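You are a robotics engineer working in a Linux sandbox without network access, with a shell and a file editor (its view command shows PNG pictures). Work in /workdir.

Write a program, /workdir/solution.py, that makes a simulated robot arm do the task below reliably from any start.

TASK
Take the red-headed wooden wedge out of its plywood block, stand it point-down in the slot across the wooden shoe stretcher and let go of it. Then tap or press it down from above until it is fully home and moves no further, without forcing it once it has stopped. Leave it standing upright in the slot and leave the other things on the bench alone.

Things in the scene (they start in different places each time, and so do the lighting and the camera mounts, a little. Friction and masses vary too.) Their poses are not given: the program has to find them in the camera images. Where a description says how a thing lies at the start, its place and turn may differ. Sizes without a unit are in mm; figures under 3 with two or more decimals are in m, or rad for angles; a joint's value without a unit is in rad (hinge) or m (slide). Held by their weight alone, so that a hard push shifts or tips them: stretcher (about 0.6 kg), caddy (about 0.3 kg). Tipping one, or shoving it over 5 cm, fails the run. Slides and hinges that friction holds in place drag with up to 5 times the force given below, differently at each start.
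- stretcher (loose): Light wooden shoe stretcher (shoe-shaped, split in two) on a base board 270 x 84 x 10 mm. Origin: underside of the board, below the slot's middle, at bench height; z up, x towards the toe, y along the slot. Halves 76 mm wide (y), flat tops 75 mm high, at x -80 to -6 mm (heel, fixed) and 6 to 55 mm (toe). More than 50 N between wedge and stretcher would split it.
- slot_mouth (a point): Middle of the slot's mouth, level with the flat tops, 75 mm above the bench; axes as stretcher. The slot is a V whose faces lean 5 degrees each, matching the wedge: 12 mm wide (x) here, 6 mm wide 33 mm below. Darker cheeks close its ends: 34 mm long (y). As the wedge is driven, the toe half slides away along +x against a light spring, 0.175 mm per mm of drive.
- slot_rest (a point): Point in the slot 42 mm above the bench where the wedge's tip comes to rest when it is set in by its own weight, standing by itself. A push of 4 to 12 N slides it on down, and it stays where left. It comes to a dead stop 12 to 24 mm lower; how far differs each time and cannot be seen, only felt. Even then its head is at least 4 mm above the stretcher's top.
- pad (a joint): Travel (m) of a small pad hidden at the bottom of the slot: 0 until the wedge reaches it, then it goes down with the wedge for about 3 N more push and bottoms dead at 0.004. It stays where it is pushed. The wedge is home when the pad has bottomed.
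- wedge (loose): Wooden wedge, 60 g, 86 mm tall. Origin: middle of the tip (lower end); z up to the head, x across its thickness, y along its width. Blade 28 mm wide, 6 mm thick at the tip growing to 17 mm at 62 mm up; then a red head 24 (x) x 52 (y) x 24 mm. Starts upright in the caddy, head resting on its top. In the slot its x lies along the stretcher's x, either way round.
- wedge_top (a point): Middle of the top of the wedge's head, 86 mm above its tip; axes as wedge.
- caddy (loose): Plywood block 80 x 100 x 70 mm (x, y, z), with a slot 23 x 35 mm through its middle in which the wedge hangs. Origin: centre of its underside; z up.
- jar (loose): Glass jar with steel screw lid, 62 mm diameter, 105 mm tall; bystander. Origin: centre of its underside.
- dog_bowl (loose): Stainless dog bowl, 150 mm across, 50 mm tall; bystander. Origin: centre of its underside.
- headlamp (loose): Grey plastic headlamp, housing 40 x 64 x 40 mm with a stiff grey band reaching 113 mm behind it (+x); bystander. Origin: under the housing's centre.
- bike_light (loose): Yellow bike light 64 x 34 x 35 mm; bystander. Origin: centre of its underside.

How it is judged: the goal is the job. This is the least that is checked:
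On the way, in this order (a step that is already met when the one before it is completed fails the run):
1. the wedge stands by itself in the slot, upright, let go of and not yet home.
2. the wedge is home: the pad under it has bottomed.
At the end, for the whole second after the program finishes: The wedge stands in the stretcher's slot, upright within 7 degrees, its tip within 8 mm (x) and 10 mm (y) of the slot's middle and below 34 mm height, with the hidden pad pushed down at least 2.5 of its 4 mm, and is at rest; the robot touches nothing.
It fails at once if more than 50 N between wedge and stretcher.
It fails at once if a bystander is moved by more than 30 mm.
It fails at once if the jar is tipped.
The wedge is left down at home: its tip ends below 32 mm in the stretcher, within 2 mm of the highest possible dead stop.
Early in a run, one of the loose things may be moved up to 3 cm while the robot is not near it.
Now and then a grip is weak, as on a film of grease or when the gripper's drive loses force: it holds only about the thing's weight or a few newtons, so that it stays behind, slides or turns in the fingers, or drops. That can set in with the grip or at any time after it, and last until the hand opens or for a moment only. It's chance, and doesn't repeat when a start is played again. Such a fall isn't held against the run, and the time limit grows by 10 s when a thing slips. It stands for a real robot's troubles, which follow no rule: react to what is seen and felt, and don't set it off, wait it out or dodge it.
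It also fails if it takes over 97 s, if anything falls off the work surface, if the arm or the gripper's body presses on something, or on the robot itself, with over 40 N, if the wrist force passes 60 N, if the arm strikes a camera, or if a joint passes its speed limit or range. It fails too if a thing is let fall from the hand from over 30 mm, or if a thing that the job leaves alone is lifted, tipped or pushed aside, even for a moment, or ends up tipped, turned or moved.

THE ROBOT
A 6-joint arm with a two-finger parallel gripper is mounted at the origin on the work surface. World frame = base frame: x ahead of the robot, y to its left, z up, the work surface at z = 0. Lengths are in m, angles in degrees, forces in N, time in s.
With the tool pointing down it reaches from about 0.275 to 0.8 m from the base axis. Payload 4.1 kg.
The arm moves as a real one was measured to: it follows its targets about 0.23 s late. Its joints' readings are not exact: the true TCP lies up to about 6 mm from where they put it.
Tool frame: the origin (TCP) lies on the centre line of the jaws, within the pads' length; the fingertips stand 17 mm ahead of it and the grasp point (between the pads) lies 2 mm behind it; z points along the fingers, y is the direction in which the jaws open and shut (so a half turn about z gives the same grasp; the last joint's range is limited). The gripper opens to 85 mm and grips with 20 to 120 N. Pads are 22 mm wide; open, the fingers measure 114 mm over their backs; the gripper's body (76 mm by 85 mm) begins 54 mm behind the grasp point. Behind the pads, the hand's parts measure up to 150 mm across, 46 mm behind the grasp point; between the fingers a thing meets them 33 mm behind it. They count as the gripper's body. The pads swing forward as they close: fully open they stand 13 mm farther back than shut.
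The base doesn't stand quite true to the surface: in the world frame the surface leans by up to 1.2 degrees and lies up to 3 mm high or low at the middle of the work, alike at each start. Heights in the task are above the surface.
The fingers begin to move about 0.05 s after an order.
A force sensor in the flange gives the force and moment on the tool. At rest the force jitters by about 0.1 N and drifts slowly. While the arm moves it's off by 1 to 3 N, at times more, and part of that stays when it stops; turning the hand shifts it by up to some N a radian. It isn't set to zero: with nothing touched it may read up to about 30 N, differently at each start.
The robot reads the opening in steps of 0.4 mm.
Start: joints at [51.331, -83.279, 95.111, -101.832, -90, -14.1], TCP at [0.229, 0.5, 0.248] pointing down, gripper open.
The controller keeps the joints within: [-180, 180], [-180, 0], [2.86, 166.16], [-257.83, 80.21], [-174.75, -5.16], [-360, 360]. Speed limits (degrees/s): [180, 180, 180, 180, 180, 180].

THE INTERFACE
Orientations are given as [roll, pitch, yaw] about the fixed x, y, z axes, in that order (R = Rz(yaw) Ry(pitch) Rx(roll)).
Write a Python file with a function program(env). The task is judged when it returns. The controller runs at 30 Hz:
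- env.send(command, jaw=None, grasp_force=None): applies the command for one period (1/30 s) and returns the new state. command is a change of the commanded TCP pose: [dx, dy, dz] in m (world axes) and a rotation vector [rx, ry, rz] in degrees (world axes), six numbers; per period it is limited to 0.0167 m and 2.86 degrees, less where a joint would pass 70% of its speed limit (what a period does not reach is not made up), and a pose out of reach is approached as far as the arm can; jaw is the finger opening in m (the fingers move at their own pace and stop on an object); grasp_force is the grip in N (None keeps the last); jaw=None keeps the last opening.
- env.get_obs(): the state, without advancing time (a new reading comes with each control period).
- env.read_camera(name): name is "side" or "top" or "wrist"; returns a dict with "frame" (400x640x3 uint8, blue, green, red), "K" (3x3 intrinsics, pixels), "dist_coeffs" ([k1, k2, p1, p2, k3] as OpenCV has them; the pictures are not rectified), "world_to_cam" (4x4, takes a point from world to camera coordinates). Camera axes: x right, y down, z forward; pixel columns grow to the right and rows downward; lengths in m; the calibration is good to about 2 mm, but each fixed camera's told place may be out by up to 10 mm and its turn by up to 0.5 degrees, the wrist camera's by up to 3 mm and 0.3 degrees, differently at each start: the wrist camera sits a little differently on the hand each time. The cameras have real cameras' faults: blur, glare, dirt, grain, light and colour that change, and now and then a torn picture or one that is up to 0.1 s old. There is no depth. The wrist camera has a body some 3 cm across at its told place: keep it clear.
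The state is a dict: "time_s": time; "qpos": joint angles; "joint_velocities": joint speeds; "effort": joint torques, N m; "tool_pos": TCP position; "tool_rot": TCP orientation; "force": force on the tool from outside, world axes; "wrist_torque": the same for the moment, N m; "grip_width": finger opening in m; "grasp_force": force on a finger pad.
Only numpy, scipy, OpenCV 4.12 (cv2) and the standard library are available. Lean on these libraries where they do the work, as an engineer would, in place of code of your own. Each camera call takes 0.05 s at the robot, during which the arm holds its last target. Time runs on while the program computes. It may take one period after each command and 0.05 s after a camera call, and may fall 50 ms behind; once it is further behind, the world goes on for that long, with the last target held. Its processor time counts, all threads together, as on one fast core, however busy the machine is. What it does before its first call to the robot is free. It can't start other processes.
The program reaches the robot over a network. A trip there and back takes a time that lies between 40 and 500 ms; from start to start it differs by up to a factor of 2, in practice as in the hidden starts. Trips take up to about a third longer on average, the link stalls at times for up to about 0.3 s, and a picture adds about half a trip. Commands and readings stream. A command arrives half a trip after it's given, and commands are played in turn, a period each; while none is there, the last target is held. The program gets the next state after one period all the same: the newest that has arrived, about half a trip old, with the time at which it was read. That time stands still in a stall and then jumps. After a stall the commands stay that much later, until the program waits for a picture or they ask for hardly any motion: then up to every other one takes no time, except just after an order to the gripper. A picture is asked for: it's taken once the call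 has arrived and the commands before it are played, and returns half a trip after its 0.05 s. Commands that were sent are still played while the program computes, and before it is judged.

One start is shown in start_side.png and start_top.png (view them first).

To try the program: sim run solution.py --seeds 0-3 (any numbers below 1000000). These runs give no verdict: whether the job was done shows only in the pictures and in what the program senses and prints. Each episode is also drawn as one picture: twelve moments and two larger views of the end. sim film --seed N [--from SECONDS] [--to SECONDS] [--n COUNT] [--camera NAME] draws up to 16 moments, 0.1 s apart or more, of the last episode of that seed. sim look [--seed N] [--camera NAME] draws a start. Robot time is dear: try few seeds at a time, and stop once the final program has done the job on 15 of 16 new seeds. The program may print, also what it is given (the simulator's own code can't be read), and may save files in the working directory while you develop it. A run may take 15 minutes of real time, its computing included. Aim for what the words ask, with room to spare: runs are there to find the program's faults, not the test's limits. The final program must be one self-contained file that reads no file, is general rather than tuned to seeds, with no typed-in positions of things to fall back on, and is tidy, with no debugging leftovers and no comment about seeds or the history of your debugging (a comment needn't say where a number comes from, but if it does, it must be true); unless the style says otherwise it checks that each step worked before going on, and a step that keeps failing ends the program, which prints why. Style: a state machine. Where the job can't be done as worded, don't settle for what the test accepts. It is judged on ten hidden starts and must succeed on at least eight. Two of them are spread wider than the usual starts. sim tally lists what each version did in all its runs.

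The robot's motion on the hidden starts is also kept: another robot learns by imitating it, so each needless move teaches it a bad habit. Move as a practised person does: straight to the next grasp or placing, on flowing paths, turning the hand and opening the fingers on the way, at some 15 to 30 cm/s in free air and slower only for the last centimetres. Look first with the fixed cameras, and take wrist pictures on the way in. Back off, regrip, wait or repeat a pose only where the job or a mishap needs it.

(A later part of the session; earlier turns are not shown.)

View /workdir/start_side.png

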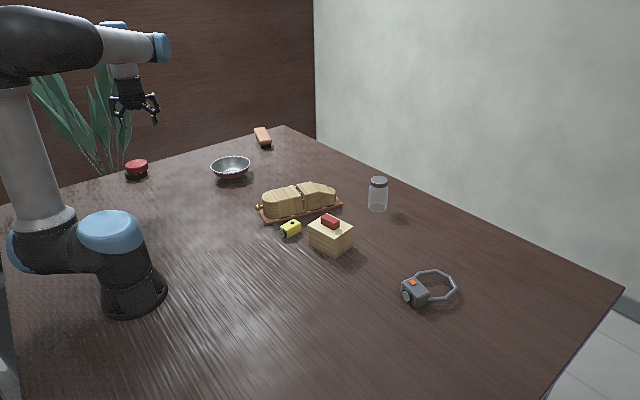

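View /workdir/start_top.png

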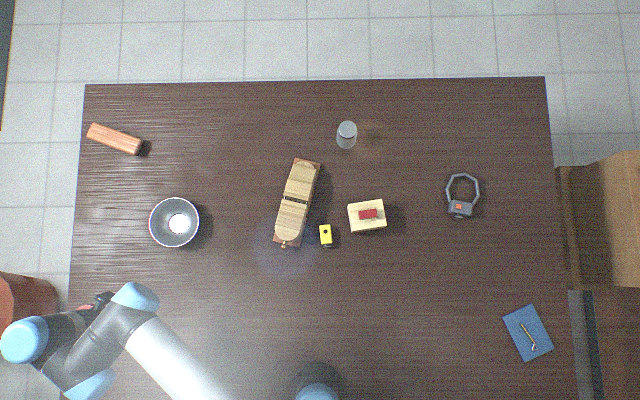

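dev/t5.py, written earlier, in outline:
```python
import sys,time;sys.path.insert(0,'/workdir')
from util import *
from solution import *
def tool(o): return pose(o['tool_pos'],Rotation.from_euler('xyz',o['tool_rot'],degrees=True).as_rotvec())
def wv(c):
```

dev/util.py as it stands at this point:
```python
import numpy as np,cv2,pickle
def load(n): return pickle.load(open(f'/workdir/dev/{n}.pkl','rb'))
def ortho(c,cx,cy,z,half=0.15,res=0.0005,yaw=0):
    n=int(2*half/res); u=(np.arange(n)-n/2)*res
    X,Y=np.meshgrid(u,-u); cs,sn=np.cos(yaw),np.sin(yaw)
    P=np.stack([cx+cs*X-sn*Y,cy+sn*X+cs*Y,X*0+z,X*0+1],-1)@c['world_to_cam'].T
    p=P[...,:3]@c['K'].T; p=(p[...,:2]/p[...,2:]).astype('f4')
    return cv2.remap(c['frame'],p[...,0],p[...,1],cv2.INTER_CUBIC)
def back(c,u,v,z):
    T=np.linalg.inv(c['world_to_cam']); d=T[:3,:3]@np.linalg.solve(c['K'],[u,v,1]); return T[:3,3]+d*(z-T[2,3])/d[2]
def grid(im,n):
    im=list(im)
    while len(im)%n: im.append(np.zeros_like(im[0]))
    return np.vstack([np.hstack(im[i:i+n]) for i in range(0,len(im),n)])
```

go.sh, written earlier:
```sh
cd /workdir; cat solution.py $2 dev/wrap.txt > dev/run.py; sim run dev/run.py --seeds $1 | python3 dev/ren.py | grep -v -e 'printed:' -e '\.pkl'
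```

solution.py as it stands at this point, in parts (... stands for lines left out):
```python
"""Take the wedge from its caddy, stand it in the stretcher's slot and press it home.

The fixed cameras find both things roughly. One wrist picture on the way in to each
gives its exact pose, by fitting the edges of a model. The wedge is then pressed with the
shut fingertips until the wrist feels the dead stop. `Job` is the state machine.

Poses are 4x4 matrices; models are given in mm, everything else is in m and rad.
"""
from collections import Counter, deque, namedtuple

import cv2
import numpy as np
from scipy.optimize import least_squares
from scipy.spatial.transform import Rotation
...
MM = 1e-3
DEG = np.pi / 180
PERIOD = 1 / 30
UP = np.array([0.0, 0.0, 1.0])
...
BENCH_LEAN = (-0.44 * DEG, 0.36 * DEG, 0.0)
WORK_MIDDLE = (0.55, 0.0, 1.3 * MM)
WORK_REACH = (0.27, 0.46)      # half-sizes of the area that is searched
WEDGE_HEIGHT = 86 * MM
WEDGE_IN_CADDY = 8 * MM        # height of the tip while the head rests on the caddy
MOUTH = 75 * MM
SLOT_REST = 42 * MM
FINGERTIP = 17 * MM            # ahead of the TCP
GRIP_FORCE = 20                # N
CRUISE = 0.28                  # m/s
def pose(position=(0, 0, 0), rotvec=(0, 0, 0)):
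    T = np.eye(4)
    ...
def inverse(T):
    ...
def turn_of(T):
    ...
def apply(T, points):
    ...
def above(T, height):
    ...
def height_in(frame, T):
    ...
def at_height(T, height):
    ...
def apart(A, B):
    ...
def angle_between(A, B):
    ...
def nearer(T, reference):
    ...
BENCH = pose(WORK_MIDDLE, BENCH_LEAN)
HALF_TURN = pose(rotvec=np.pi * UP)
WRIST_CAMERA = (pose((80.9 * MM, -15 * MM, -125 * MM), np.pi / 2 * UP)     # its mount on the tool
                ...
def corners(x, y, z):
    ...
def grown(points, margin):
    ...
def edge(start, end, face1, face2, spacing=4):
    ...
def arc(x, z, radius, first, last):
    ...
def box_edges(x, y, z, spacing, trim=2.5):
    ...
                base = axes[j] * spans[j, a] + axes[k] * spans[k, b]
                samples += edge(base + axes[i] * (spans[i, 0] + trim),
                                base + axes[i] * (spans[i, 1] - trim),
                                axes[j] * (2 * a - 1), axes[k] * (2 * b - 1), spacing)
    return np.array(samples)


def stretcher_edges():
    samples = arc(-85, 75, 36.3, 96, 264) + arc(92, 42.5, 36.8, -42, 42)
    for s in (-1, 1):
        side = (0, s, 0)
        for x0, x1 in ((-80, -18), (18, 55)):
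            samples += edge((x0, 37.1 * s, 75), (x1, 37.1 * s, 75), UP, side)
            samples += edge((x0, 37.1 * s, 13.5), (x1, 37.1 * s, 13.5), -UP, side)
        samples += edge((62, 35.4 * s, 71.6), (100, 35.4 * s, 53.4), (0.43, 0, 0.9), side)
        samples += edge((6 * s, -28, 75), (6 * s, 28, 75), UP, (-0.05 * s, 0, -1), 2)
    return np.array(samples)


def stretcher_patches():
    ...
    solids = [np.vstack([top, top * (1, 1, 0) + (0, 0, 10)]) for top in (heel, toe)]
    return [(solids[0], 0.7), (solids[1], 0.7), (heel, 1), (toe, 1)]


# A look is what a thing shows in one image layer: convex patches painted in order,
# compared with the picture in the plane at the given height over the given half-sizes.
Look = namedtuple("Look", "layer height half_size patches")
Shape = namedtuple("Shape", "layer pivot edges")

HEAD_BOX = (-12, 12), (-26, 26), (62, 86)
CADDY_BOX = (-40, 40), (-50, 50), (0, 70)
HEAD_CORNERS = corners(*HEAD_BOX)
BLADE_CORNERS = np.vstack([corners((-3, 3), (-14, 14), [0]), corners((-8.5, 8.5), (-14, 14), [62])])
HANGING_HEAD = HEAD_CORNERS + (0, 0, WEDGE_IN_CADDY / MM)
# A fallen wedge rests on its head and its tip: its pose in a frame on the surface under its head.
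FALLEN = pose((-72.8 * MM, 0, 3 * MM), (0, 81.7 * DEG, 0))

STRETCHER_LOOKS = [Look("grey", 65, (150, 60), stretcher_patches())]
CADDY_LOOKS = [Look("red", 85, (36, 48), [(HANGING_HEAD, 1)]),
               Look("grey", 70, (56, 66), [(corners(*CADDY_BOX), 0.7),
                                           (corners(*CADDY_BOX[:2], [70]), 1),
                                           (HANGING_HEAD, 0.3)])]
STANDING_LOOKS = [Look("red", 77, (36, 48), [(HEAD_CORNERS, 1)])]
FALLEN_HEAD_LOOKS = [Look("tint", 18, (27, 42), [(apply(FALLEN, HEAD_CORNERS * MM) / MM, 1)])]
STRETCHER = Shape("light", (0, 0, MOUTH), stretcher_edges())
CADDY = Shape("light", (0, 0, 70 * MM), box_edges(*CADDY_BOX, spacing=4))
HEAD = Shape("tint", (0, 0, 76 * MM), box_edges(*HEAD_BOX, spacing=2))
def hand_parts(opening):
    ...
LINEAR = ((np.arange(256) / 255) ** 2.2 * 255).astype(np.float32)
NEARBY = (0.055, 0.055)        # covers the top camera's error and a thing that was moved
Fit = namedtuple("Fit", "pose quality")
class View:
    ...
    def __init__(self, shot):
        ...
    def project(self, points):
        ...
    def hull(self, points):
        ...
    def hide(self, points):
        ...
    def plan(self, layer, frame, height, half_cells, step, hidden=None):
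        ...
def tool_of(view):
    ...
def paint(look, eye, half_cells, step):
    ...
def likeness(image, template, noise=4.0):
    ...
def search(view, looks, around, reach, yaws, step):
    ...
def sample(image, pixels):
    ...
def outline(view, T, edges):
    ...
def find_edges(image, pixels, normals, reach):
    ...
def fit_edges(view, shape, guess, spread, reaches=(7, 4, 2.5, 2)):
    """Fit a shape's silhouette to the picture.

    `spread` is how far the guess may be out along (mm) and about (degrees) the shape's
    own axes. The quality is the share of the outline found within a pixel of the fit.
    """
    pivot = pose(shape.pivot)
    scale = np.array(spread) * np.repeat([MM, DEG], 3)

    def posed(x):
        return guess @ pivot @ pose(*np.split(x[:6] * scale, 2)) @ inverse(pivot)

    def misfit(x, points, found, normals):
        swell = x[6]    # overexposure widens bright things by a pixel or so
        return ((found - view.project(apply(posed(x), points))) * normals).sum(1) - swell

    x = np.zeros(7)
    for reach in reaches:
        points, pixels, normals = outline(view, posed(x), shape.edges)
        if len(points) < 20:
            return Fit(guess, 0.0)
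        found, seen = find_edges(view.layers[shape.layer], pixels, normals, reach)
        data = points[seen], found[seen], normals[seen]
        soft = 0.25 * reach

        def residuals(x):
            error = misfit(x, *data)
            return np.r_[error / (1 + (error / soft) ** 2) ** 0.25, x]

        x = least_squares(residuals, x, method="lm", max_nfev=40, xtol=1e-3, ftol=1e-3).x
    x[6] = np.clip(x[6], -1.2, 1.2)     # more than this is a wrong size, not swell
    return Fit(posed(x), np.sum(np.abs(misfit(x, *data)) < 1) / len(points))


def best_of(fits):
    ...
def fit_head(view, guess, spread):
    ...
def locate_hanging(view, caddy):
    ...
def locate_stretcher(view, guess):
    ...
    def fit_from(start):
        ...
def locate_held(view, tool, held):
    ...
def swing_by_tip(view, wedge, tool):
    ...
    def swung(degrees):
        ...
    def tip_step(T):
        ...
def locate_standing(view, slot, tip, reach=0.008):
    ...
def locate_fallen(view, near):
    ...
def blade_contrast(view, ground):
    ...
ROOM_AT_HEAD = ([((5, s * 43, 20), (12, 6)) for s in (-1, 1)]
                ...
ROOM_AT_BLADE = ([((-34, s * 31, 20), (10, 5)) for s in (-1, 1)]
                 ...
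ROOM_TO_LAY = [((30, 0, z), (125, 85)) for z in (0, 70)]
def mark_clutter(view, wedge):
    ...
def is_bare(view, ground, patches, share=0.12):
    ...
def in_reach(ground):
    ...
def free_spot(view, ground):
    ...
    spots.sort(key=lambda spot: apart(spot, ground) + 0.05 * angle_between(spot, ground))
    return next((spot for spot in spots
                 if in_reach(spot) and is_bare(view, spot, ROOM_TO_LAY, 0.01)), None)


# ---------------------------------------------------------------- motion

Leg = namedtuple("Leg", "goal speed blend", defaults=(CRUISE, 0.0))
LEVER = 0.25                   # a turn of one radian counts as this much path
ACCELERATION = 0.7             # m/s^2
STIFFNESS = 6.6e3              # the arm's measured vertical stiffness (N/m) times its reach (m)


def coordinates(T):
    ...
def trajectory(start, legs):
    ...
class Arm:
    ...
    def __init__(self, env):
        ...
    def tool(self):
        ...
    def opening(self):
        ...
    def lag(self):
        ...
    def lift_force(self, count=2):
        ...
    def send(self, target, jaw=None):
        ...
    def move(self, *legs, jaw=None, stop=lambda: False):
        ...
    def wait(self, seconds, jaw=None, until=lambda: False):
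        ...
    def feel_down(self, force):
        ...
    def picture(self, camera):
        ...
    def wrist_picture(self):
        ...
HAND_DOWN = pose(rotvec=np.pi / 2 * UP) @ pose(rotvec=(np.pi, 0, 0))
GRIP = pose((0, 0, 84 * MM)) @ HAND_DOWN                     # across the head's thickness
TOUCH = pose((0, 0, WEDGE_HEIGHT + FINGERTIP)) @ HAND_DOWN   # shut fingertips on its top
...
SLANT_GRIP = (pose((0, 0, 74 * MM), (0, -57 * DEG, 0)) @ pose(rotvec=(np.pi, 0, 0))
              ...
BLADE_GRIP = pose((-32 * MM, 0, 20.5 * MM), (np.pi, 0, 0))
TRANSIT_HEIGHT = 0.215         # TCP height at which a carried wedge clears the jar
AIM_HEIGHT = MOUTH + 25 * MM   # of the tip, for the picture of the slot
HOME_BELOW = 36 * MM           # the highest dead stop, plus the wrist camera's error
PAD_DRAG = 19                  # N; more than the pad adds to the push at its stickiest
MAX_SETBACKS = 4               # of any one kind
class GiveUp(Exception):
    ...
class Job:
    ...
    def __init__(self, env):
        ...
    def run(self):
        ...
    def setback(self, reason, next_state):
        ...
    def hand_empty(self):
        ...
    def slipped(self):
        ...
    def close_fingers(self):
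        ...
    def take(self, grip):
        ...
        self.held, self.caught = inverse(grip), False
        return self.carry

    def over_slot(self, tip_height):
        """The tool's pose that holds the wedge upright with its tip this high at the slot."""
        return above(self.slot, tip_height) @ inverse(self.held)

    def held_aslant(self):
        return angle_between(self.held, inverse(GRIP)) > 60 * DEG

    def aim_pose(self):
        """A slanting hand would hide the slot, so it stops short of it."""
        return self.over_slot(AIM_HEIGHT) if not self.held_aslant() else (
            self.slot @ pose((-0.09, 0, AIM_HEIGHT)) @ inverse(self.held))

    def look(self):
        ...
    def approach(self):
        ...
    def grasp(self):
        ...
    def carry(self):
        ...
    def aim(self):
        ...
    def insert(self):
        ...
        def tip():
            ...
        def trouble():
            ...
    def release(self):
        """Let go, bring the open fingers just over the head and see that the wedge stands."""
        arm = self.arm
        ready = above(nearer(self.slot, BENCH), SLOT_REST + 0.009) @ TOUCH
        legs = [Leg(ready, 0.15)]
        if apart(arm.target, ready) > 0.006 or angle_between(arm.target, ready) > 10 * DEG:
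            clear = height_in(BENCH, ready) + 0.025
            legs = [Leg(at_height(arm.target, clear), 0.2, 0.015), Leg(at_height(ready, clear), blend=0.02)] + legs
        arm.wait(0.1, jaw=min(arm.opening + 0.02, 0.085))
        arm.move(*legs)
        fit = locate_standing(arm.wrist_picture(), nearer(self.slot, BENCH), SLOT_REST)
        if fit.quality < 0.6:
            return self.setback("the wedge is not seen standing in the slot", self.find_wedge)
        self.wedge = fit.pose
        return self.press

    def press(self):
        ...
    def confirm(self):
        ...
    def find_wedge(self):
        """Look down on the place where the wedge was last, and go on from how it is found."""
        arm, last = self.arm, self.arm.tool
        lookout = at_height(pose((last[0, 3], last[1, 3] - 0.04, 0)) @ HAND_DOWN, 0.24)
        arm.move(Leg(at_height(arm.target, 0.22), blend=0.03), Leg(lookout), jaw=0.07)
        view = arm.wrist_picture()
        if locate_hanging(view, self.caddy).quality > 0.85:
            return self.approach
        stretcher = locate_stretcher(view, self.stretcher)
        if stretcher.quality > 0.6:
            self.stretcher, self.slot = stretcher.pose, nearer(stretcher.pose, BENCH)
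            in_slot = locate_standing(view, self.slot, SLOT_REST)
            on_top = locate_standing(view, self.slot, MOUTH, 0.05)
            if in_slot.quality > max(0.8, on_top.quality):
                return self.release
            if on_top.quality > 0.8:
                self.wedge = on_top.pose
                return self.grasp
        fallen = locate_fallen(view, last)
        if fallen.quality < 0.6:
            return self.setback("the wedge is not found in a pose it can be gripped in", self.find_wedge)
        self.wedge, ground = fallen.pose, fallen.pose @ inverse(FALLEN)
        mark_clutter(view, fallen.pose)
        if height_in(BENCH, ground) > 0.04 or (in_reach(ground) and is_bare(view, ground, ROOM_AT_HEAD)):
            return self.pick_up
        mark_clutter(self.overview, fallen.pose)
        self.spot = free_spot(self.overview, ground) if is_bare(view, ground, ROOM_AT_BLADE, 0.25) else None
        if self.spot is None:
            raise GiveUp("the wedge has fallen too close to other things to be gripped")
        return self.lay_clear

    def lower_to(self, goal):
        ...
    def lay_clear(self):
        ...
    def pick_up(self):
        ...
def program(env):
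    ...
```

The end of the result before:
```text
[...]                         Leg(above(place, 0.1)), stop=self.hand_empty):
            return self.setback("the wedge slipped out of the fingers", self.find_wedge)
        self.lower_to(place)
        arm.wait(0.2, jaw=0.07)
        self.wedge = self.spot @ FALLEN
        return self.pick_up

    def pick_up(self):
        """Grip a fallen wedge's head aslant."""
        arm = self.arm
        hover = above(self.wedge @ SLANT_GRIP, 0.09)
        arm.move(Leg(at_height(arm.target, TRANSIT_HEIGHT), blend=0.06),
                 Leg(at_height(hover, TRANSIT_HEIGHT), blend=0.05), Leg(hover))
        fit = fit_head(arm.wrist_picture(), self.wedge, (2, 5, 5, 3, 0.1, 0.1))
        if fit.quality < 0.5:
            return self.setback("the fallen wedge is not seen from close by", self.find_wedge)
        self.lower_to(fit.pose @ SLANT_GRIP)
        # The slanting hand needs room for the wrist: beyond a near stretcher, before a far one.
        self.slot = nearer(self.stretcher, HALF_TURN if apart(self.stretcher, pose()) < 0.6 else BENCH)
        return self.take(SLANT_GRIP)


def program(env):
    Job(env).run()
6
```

```bash
cd /workdir; python3 - <<'E'
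s=open('solution.py').read()
def rep(a,b,n=1):
    global s
    assert a in s,a
    s=s.replace(a,b,n)
rep('''The fixed cameras find both things roughly. One wrist picture on the way in to each
gives its exact pose, by fitting the edges of a model. The wedge is then pressed with the
shut fingertips until the wrist feels the dead stop. `Job` is the state machine.

Poses are 4x4 matrices; models are given in mm, everything else is in m and rad.''','''The top camera finds both things roughly. One wrist picture on the way in to each
gives its exact pose, by fitting the edges of a model. The wedge is then pressed with the
shut fingertips until the wrist feels the dead stop. `Job` is the state machine.

Poses are 4x4 matrices. Lengths are in m and angles in rad, except where mm or degrees are named;
the models' sizes are written in mm.''')
rep('''        return self.over_slot(AIM_HEIGHT) if not self.held_aslant() else (
            self.slot @ pose((-0.09, 0, AIM_HEIGHT)) @ inverse(self.held))
''','''        aslant = angle_between(self.held, inverse(GRIP)) > 60 * DEG
        return self.slot @ pose((-0.09 if aslant else 0, 0, AIM_HEIGHT)) @ inverse(self.held)
''')
rep('''    def held_aslant(self):
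        return angle_between(self.held, inverse(GRIP)) > 60 * DEG

''','')
rep('"""A slanting hand would hide the slot, so it stops short of it."""','"""The tool\'s pose for the picture of the slot; a slanting hand stops short, not to hide it."""')
rep('''            legs = [Leg(at_height(arm.target, clear), 0.2, 0.015), Leg(at_height(ready, clear), blend=0.02)] + legs
''','''            legs = [Leg(at_height(arm.target, clear), 0.2, 0.015),
                    Leg(at_height(ready, clear), blend=0.02)] + legs
''')
rep('''            return self.setback("the wedge is not found in a pose it can be gripped in", self.find_wedge)
        self.wedge, ground = fallen.pose, fallen.pose @ inverse(FALLEN)
        mark_clutter(view, fallen.pose)
        if height_in(BENCH, ground) > 0.04 or (in_reach(ground) and is_bare(view, ground, ROOM_AT_HEAD)):
            return self.pick_up
        mark_clutter(self.overview, fallen.pose)
        self.spot = free_spot(self.overview, ground) if is_bare(view, ground, ROOM_AT_BLADE, 0.25) else None
        if self.spot is None:
            raise GiveUp("the wedge has fallen too close to other things to be gripped")
        return self.lay_clear
''','''            return self.setback("the wedge is not found standing or lying flat", self.find_wedge)
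        self.wedge, ground = fallen.pose, fallen.pose @ inverse(FALLEN)
        mark_clutter(view, self.wedge)
        on_a_thing = height_in(BENCH, ground) > 0.04
        if on_a_thing or (in_reach(ground) and is_bare(view, ground, ROOM_AT_HEAD)):
            return self.pick_up
        if not is_bare(view, ground, ROOM_AT_BLADE, 0.25):
            raise GiveUp("the wedge has fallen too close to other things to be gripped")
        mark_clutter(self.overview, self.wedge)
        self.spot = free_spot(self.overview, ground)
        if self.spot is None:
            raise GiveUp("there is no bare place to lay the fallen wedge for a regrip")
        return self.lay_clear
''')
rep('''in_slot.quality > max(0.8, on_top.quality)''','''in_slot.quality > max(0.75, on_top.quality)''')
rep('''# A fallen wedge rests on its head and its tip: its pose in a frame on the surface under its head.''','''# A fallen wedge rests on its head and its tip. This is its pose in its "ground" frame,
# which lies on the surface under the head.''')
rep('''Shape = namedtuple(''','''# A shape is what its outline is fitted with: an image layer, a point to turn about and edge samples.
Shape = namedtuple(''')
rep('''def stretcher_edges():
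''','''def stretcher_edges():
    """Heel, toe, sides and slot, with sizes measured in wrist pictures."""
''')
rep("Leg = namedtuple(","# A leg of a path: its end pose, its top speed and how far its end corner is rounded.\nLeg = namedtuple(")
open('solution.py','w').write(s)
E
awk 'length>104{print FILENAME": "NR}' solution.py; cd dev; sed 's/^    x\[6\] = np.clip/    SW.append(round(x[6],1)); x[6] = np.clip/; s/^MM = /SW=[]\nMM = /' ../solution.py > sw.py; cat > t17.py <<'E'
from t5 import *
import sw,glob
for s in list(range(2,13))+list(range(20,39)):
    log,p=load(f'r{s}');v=wv(p[1]);T=tool_of(v);sw.SW.clear()
    h=sw.locate_hanging(v,at_height(T@inverse(GRIP),0));print(s,[float(a) for a in sw.SW],round(h.quality,2),end=' | ')
E
python3 t17.py
```

```text
solution.py: 427
solution.py: 455
2 [-0.1, -0.5] 1.0 | 3 [0.1, -0.3] 1.0 | 4 [-0.2, -1.2] 1.0 | 5 [-0.2, -0.8] 0.98 | 6 [0.5, -0.6] 1.0 | 7 [0.1, -0.8] 1.0 | 8 [0.2, -0.6] 1.0 | 9 [0.2, -0.5] 0.89 | 10 [0.1, -0.8] 1.0 | 11 [-0.1, -0.6] 0.98 | 12 [0.3, -0.7] 1.0 | 20 [0.2, -0.8] 1.0 | 21 [0.1, -0.7] 0.9 | 22 [-0.3, -0.8] 0.95 | 23 [1.8, -0.7] 0.95 | 24 [1.5, -0.7] 0.85 | 25 [-0.0, -0.8] 0.98 | 26 [0.3, -1.1] 0.97 | 27 [-0.1, -0.3] 0.91 | 28 [-0.5, -0.8] 0.93 | 29 [0.5, -0.8] 0.99 | 30 [-0.0, -1.1] 1.0 | 31 [0.1, -0.7] 1.0 | 32 [0.4, -0.1] 1.0 | 33 [0.0, -0.9] 0.98 | 34 [0.6, -1.1] 1.0 | 35 [0.8, -0.6] 0.84 | 36 [0.1, -0.5] 1.0 | 37 [0.7, -0.9] 0.99 | 38 [0.3, -0.5] 1.0 |
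```

```bash
cd /workdir; sed -i '/x\[6\] = np.clip/d' solution.py; sed -n '426,427p;453,455p' solution.py; cd dev; cat > t18.py <<'E'
from t5 import *
for s in (21,23,24,26,27,28,29,35,36,37,38):
    log,p=load(f'r{s}');cad=search(View(p[0]),CADDY_LOOKS,BENCH,WORK_REACH,range(-90,90,10),.005).pose
    print(s,[round(float(locate_hanging(wv(c),cad).quality),2) for c in p[2:5]],end=' ')
E
python3 t18.py
```

```text
        return sample(view.clear, ends).min() * max(red[0] - red[1], light[0] - light[1]) / (light.mean() + 1)

    left, blade, right = (np.array([np.median(view.plan(layer, ground @ pose((-0.042, y, 0)), 0.01,
                                                        (10, 2), 2 * MM)) for layer in ("grey", "tint")])
                          for y in (-0.024, 0, 0.024))
21 [0.0, 0.83] 23 [0.0, 0.0, 0.0] 24 [0.13, 0.65] 26 [0.0] 27 [0.0] 28 [0.0, 0.0, 0.0] 29 [0.0, 0.0] 35 [0.0, 0.0, 0.0] 36 [0.0, 0.0, 0.0] 37 [0.75] 38 [0.0, 0.0, 0.0]
```

```bash
cd /workdir; python3 - <<'E'
s=open('solution.py').read()
def rep(a,b,n=1):
    global s
    assert a in s,a
    s=s.replace(a,b,n)
rep('''        return sample(view.clear, ends).min() * max(red[0] - red[1], light[0] - light[1]) / (light.mean() + 1)
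''','''        fall = max(red[0] - red[1], light[0] - light[1]) / (light.mean() + 1)
        return fall if sample(view.clear, ends).all() else 0
''')
rep('''    left, blade, right = (np.array([np.median(view.plan(layer, ground @ pose((-0.042, y, 0)), 0.01,
                                                        (10, 2), 2 * MM)) for layer in ("grey", "tint")])
                          for y in (-0.024, 0, 0.024))
''','''    def colour(y):
        strip = ground @ pose((-0.042, y, 0))
        return np.array([np.median(view.plan(layer, strip, 0.01, (10, 2), 2 * MM))
                         for layer in ("grey", "tint")])

    left, blade, right = colour(-0.024), colour(0), colour(0.024)
''')
open('solution.py','w').write(s)
E
sed "s/_st\['at'\] = int(.*); print/_st['at'] = 3; print/; s/_st\['at'\] + 5/_st['at'] + 16/" dev/drop.txt > dev/stay.txt
cat > dev/inslot.txt <<'E'


_ins, _fd, _n = Job.insert, Arm.feel_down, [0]
def fd(self, force):
    _n[0] += 1
    if _n[0] == 25: self.wait(0.25, jaw=0.03); self.wait(0.03, jaw=0)
    _fd(self, force)
Arm.feel_down = fd
E
bash dev/go.sh 40 dev/stay.txt; bash dev/go.sh 41 dev/inslot.txt; time sim run solution.py --seeds 200-207
```

```text
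seed 40: ran (27.17 s, 0.16 s of it while the program computed)
  peaks (forces smoothed over 0.04 s; joint_speed as a share of its limit): {'wrist_N': 25.31, 'joint_speed': 0.19}
    drop at 3
    At 6.5 s the wedge slipped out of the fingers.
    The wedge stopped dead under 22 N, its tip 31 mm above the bench.
    It stands in the slot: done.
seed 40 drawn, picture: /workdir/pics/film_65_40.png
1 run
seed 41: ran (22.6 s, 0.37 s of it while the program computed)
  peaks (forces smoothed over 0.04 s; joint_speed as a share of its limit): {'wrist_N': 23.78, 'joint_speed': 0.27}
    At 11.7 s the wedge slipped out of the fingers.
    The wedge stopped dead under 22 N, its tip 28 mm above the bench.
    It stands in the slot: done.
seed 41 drawn, picture: /workdir/pics/film_66_41.png
1 run
seed 200: ran (21.12 s, 0.21 s of it while the program computed)
  peaks (forces smoothed over 0.04 s; joint_speed as a share of its limit): {'wrist_N': 24.76, 'joint_speed': 0.22}
  printed:
    The wedge stopped dead under 23 N, its tip 31 mm above the bench.
    It stands in the slot: done.
seed 201: ran (24.0 s, 0.12 s of it while the program computed)
  peaks (forces smoothed over 0.04 s; joint_speed as a share of its limit): {'wrist_N': 24.87, 'joint_speed': 0.25}
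  printed:
    At 6.5 s the wedge slipped out of the fingers.
    The wedge stopped dead under 22 N, its tip 33 mm above the bench.
    It stands in the slot: done.
seed 202: ran (23.97 s, 0.1 s of it while the program computed)
  peaks (forces smoothed over 0.04 s; joint_speed as a share of its limit): {'wrist_N': 27.76, 'joint_speed': 0.28}
  printed:
    The wedge stopped dead under 24 N, its tip 28 mm above the bench.
    It stands in the slot: done.
seed 203: ran (27.35 s, 0.07 s of it while the program computed)
  peaks (forces smoothed over 0.04 s; joint_speed as a share of its limit): {'wrist_N': 26.45, 'joint_speed': 0.28}
  printed:
    At 6.8 s the wedge slipped out of the fingers.
    The wedge stopped dead under 23 N, its tip 27 mm above the bench.
    It stands in the slot: done.
seed 204: ran (24.45 s, 0.12 s of it while the program computed)
  peaks (forces smoothed over 0.04 s; joint_speed as a share of its limit): {'wrist_N': 26.22, 'joint_speed': 0.25}
  printed:
    The wedge stopped dead under 24 N, its tip 24 mm above the bench.
    It stands in the slot: done.
seed 205: ran (24.12 s, 0.08 s of it while the program computed)
  peaks (forces smoothed over 0.04 s; joint_speed as a share of its limit): {'wrist_N': 26.24, 'joint_speed': 0.21}
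  printed:
    The wedge stopped dead under 23 N, its tip 31 mm above the bench.
    It stands in the slot: done.
seed 206: ran (24.6 s, 0.08 s of it while the program computed)
  peaks (forces smoothed over 0.04 s; joint_speed as a share of its limit): {'wrist_N': 25.95, 'joint_speed': 0.32}
  printed:
    The wedge stopped dead under 24 N, its tip 26 mm above the bench.
    It stands in the slot: done.
seed 207: ran (20.69 s, 0.12 s of it while the program computed)
  peaks (forces smoothed over 0.04 s; joint_speed as a share of its limit): {'wrist_N': 25.75, 'joint_speed': 0.21}
  printed:
    The wedge stopped dead under 23 N, its tip 31 mm above the bench.
    It stands in the slot: done.
seed 200 drawn, picture: /workdir/pics/film_74_200.png
seed 201 drawn, picture: /workdir/pics/film_74_201.png
seed 202 drawn, picture: /workdir/pics/film_74_202.png
seed 203 drawn, picture: /workdir/pics/film_74_203.png
seed 204 drawn, picture: /workdir/pics/film_74_204.png
seed 205 drawn, picture: /workdir/pics/film_74_205.png
seed 206 drawn, picture: /workdir/pics/film_74_206.png
seed 207 drawn, picture: /workdir/pics/film_74_207.png
8 run

real	2m27.819s
user	0m0.083s
sys	0m0.026s
```

```bash
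cd /workdir; sim run solution.py --seeds 208-215 | grep -v -e drawn -e printed; bash dev/go.sh 201; cd dev; python3 - <<'E'
from util import *
im=np.full((900,1500,3),255,np.uint8)
for n,s in enumerate([201,40,41,36,38,30,31,32,33]):
    log,p=load(f'r{s}');L=log[p[-2]['i']:p[-1]['i']]
    z=np.array([o['tool_pos'][2] for *_,o in L])*1e3;f=np.array([o['force'][2] for *_,o in L]);f-=f[0];k=f.argmax()
    x0,y0=n%3*500+20,n//3*300+270
    for d in range(0,23,2):cv2.line(im,(x0+460-d*20,y0),(x0+460-d*20,y0-250),(225,)*3)
    for F in range(0,31,5):cv2.line(im,(x0,y0-F*8),(x0+460,y0-F*8),(225,)*3)
    m=z[:k+1]-z[k]<23
    cv2.polylines(im,[np.c_[x0+460-(z[:k+1]-z[k])*20,y0-f[:k+1]*8][m].astype('i4')],False,(0,0,255),2);cv2.putText(im,f'{s}: 2mm x 5N grid',(x0,y0-230),0,.6,(0,0,0))
cv2.imwrite('m.png',im)
E
```

View /workdir/dev/m.png

```text
seed 208: ran (25.72 s, 0.14 s of it while the program computed)
  peaks (forces smoothed over 0.04 s; joint_speed as a share of its limit): {'wrist_N': 26.33, 'joint_speed': 0.3}
    The wedge stopped dead under 23 N, its tip 23 mm above the bench.
    It stands in the slot: done.
seed 209: ran (22.05 s, 0.12 s of it while the program computed)
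  peaks (forces smoothed over 0.04 s; joint_speed as a share of its limit): {'wrist_N': 25.83, 'joint_speed': 0.25}
    The wedge stopped dead under 23 N, its tip 23 mm above the bench.
    It stands in the slot: done.
seed 210: ran (24.46 s, 0.07 s of it while the program computed)
  peaks (forces smoothed over 0.04 s; joint_speed as a share of its limit): {'wrist_N': 27.05, 'joint_speed': 0.26}
    The wedge stopped dead under 22 N, its tip 30 mm above the bench.
    It stands in the slot: done.
seed 211: ran (26.33 s, 0.17 s of it while the program computed)
  peaks (forces smoothed over 0.04 s; joint_speed as a share of its limit): {'wrist_N': 26.16, 'joint_speed': 0.26}
    The wedge stopped dead under 24 N, its tip 20 mm above the bench.
    It stands in the slot: done.
seed 212: ran (24.93 s, 0.27 s of it while the program computed)
  peaks (forces smoothed over 0.04 s; joint_speed as a share of its limit): {'wrist_N': 26.88, 'joint_speed': 0.29}
    The wedge stopped dead under 23 N, its tip 22 mm above the bench.
    It stands in the slot: done.
seed 213: ran (22.76 s, 0.18 s of it while the program computed)
  peaks (forces smoothed over 0.04 s; joint_speed as a share of its limit): {'wrist_N': 26.75, 'joint_speed': 0.22}
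    The wedge stopped dead under 23 N, its tip 28 mm above the bench.
    It stands in the slot: done.
seed 214: ran (25.45 s, 0.17 s of it while the program computed)
  peaks (forces smoothed over 0.04 s; joint_speed as a share of its limit): {'wrist_N': 27.04, 'joint_speed': 0.25}
    The wedge stopped dead under 23 N, its tip 21 mm above the bench.
    It stands in the slot: done.
seed 215: ran (25.3 s, 0.19 s of it while the program computed)
  peaks (forces smoothed over 0.04 s; joint_speed as a share of its limit): {'wrist_N': 25.89, 'joint_speed': 0.24}
    The wedge stopped dead under 22 N, its tip 30 mm above the bench.
    It stands in the slot: done.
8 run
seed 201: ran (20.43 s, 0.13 s of it while the program computed)
  peaks (forces smoothed over 0.04 s; joint_speed as a share of its limit): {'wrist_N': 25.17, 'joint_speed': 0.25}
    The wedge stopped dead under 23 N, its tip 33 mm above the bench.
    It stands in the slot: done.
seed 201 drawn, picture: /workdir/pics/film_83_201.png
1 run
```

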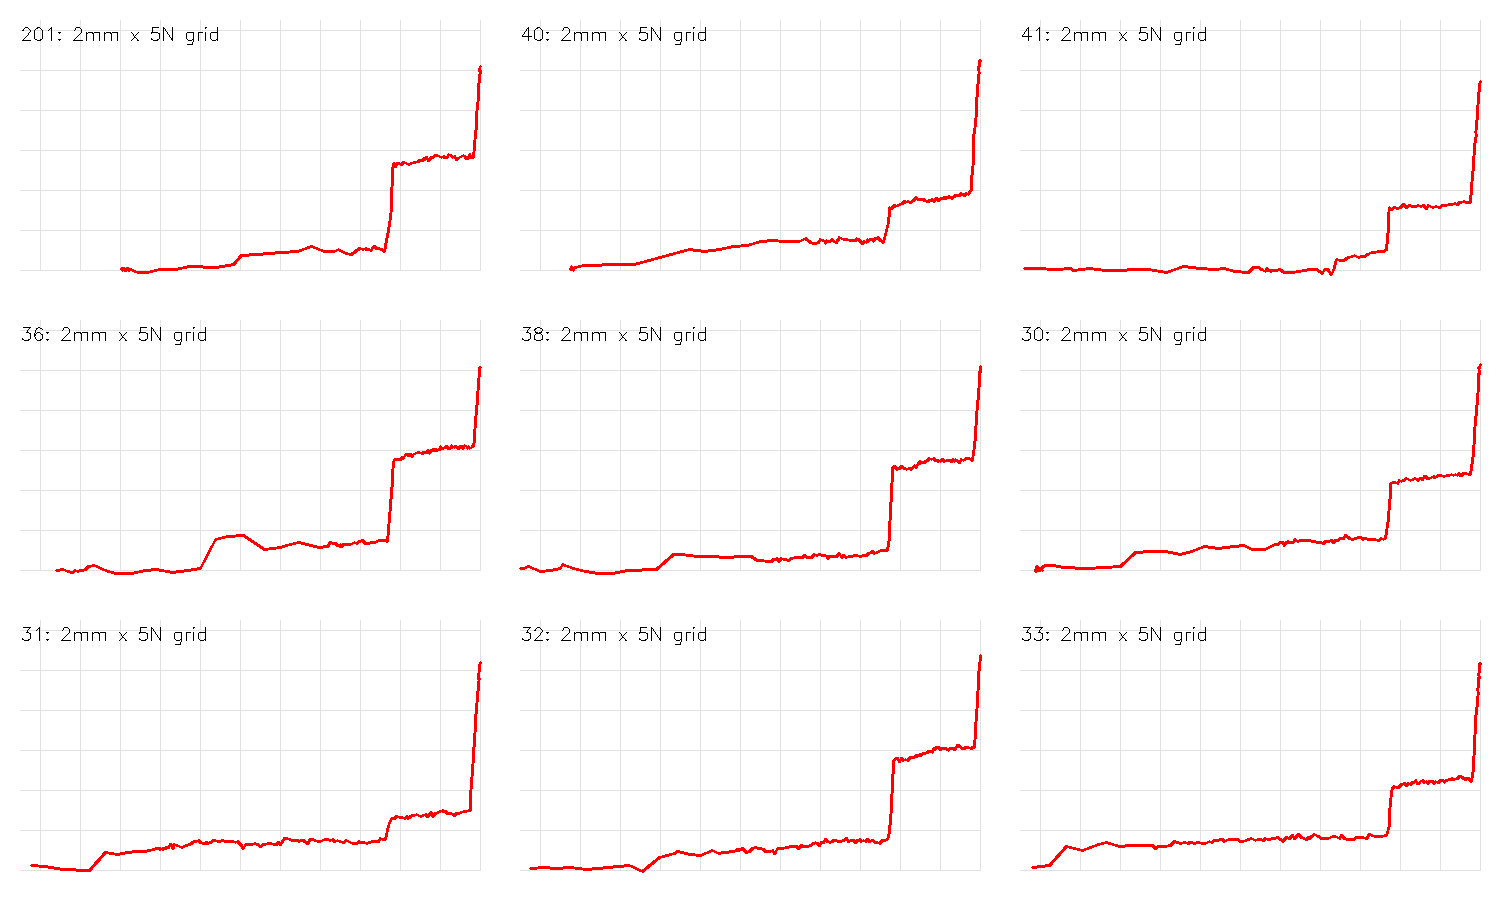

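```bash
cd /workdir; python3 - <<'E'
import glob,cv2,numpy as np
ims=[]
for s in range(200,216):
    f=sorted(glob.glob(f'pics/film_*_{s}.png'),key=lambda f:int(f.split('_')[1]))[0];im=cv2.imread(f)
    t=np.hstack([cv2.resize(im[60:200,80:280],(300,210)),cv2.resize(im[510:650,980:1180],(300,210)),im[790:1000,190:430]]);cv2.putText(t,str(s),(5,20),0,.7,(0,255,0),2);ims.append(t)
cv2.imwrite('dev/m.png',np.vstack([np.hstack(ims[i:i+2]) for i in range(0,16,2)]))
E
sim tally | tail -12; grep -n -i -e dbg -e seed -e 'open(' solution.py; wc -l solution.py
```

View /workdir/dev/m.png

```text
version 13, dev/run.py: 1 runs, on seeds 31; peak wrist force 26 N, highest fall 3 mm, largest shift of a thing to be left alone 0 mm
version 14, dev/run.py: 1 runs, on seeds 32; peak wrist force 27 N, highest fall 0 mm, largest shift of a thing to be left alone 0 mm
version 15, dev/run.py: 1 runs, on seeds 33; peak wrist force 26 N, highest fall 2 mm, largest shift of a thing to be left alone 0 mm
version 16, dev/run.py: 1 runs, on seeds 30; peak wrist force 25 N, highest fall 0 mm, largest shift of a thing to be left alone 0 mm
version 17, dev/run.py: 4 runs, on seeds 22-23,26-27; peak wrist force 12 N, highest fall 102 mm, largest shift of a thing to be left alone 0 mm
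version 18, dev/run.py: 4 runs, on seeds 23,28-29,34; peak wrist force 59 N, highest fall 92 mm, largest shift of a thing to be left alone 0 mm
version 19, dev/run.py: 4 runs, on seeds 28-29,35-36; peak wrist force 6 N, highest fall 102 mm, largest shift of a thing to be left alone 1 mm
version 20, dev/run.py: 4 runs, on seeds 35-38; peak wrist force 29 N, highest fall 101 mm, largest shift of a thing to be left alone 2 mm
version 21, dev/run.py: 1 runs, on seeds 40; peak wrist force 25 N, highest fall 2 mm, largest shift of a thing to be left alone 0 mm
version 22, dev/run.py: 1 runs, on seeds 41; peak wrist force 24 N, highest fall 20 mm, largest shift of a thing to be left alone 0 mm
version 23, solution.py as it stands: 16 runs, on seeds 200-215; peak wrist force 28 N, highest fall 2 mm, largest shift of a thing to be left alone 0 mm
version 24, dev/run.py: 1 runs, on seeds 201; peak wrist force 25 N, highest fall 0 mm, largest shift of a thing to be left alone 0 mm
918 solution.py
```

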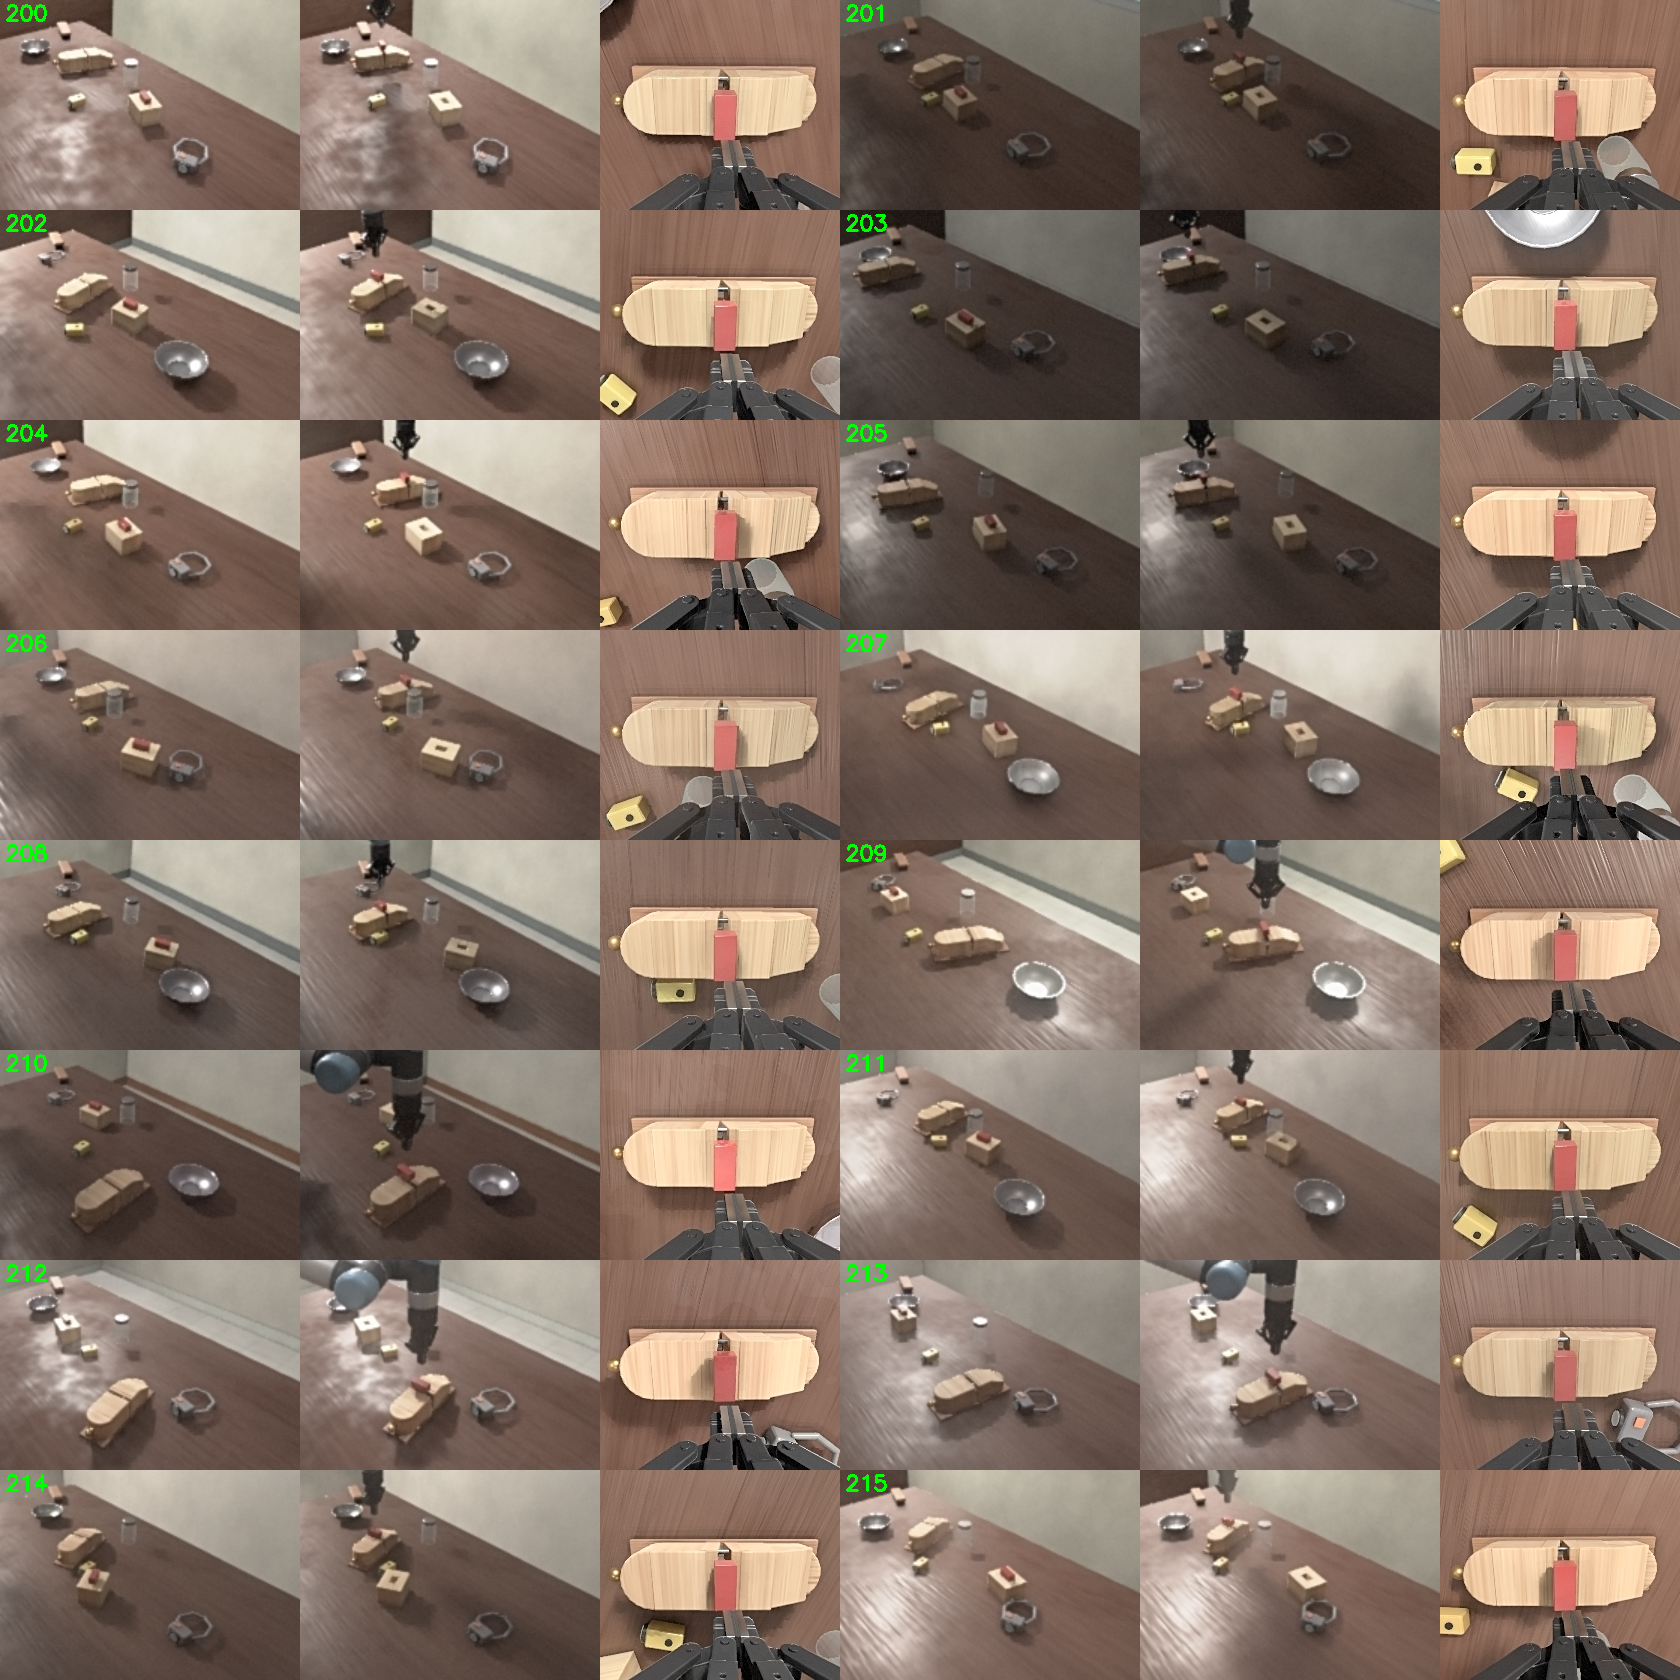

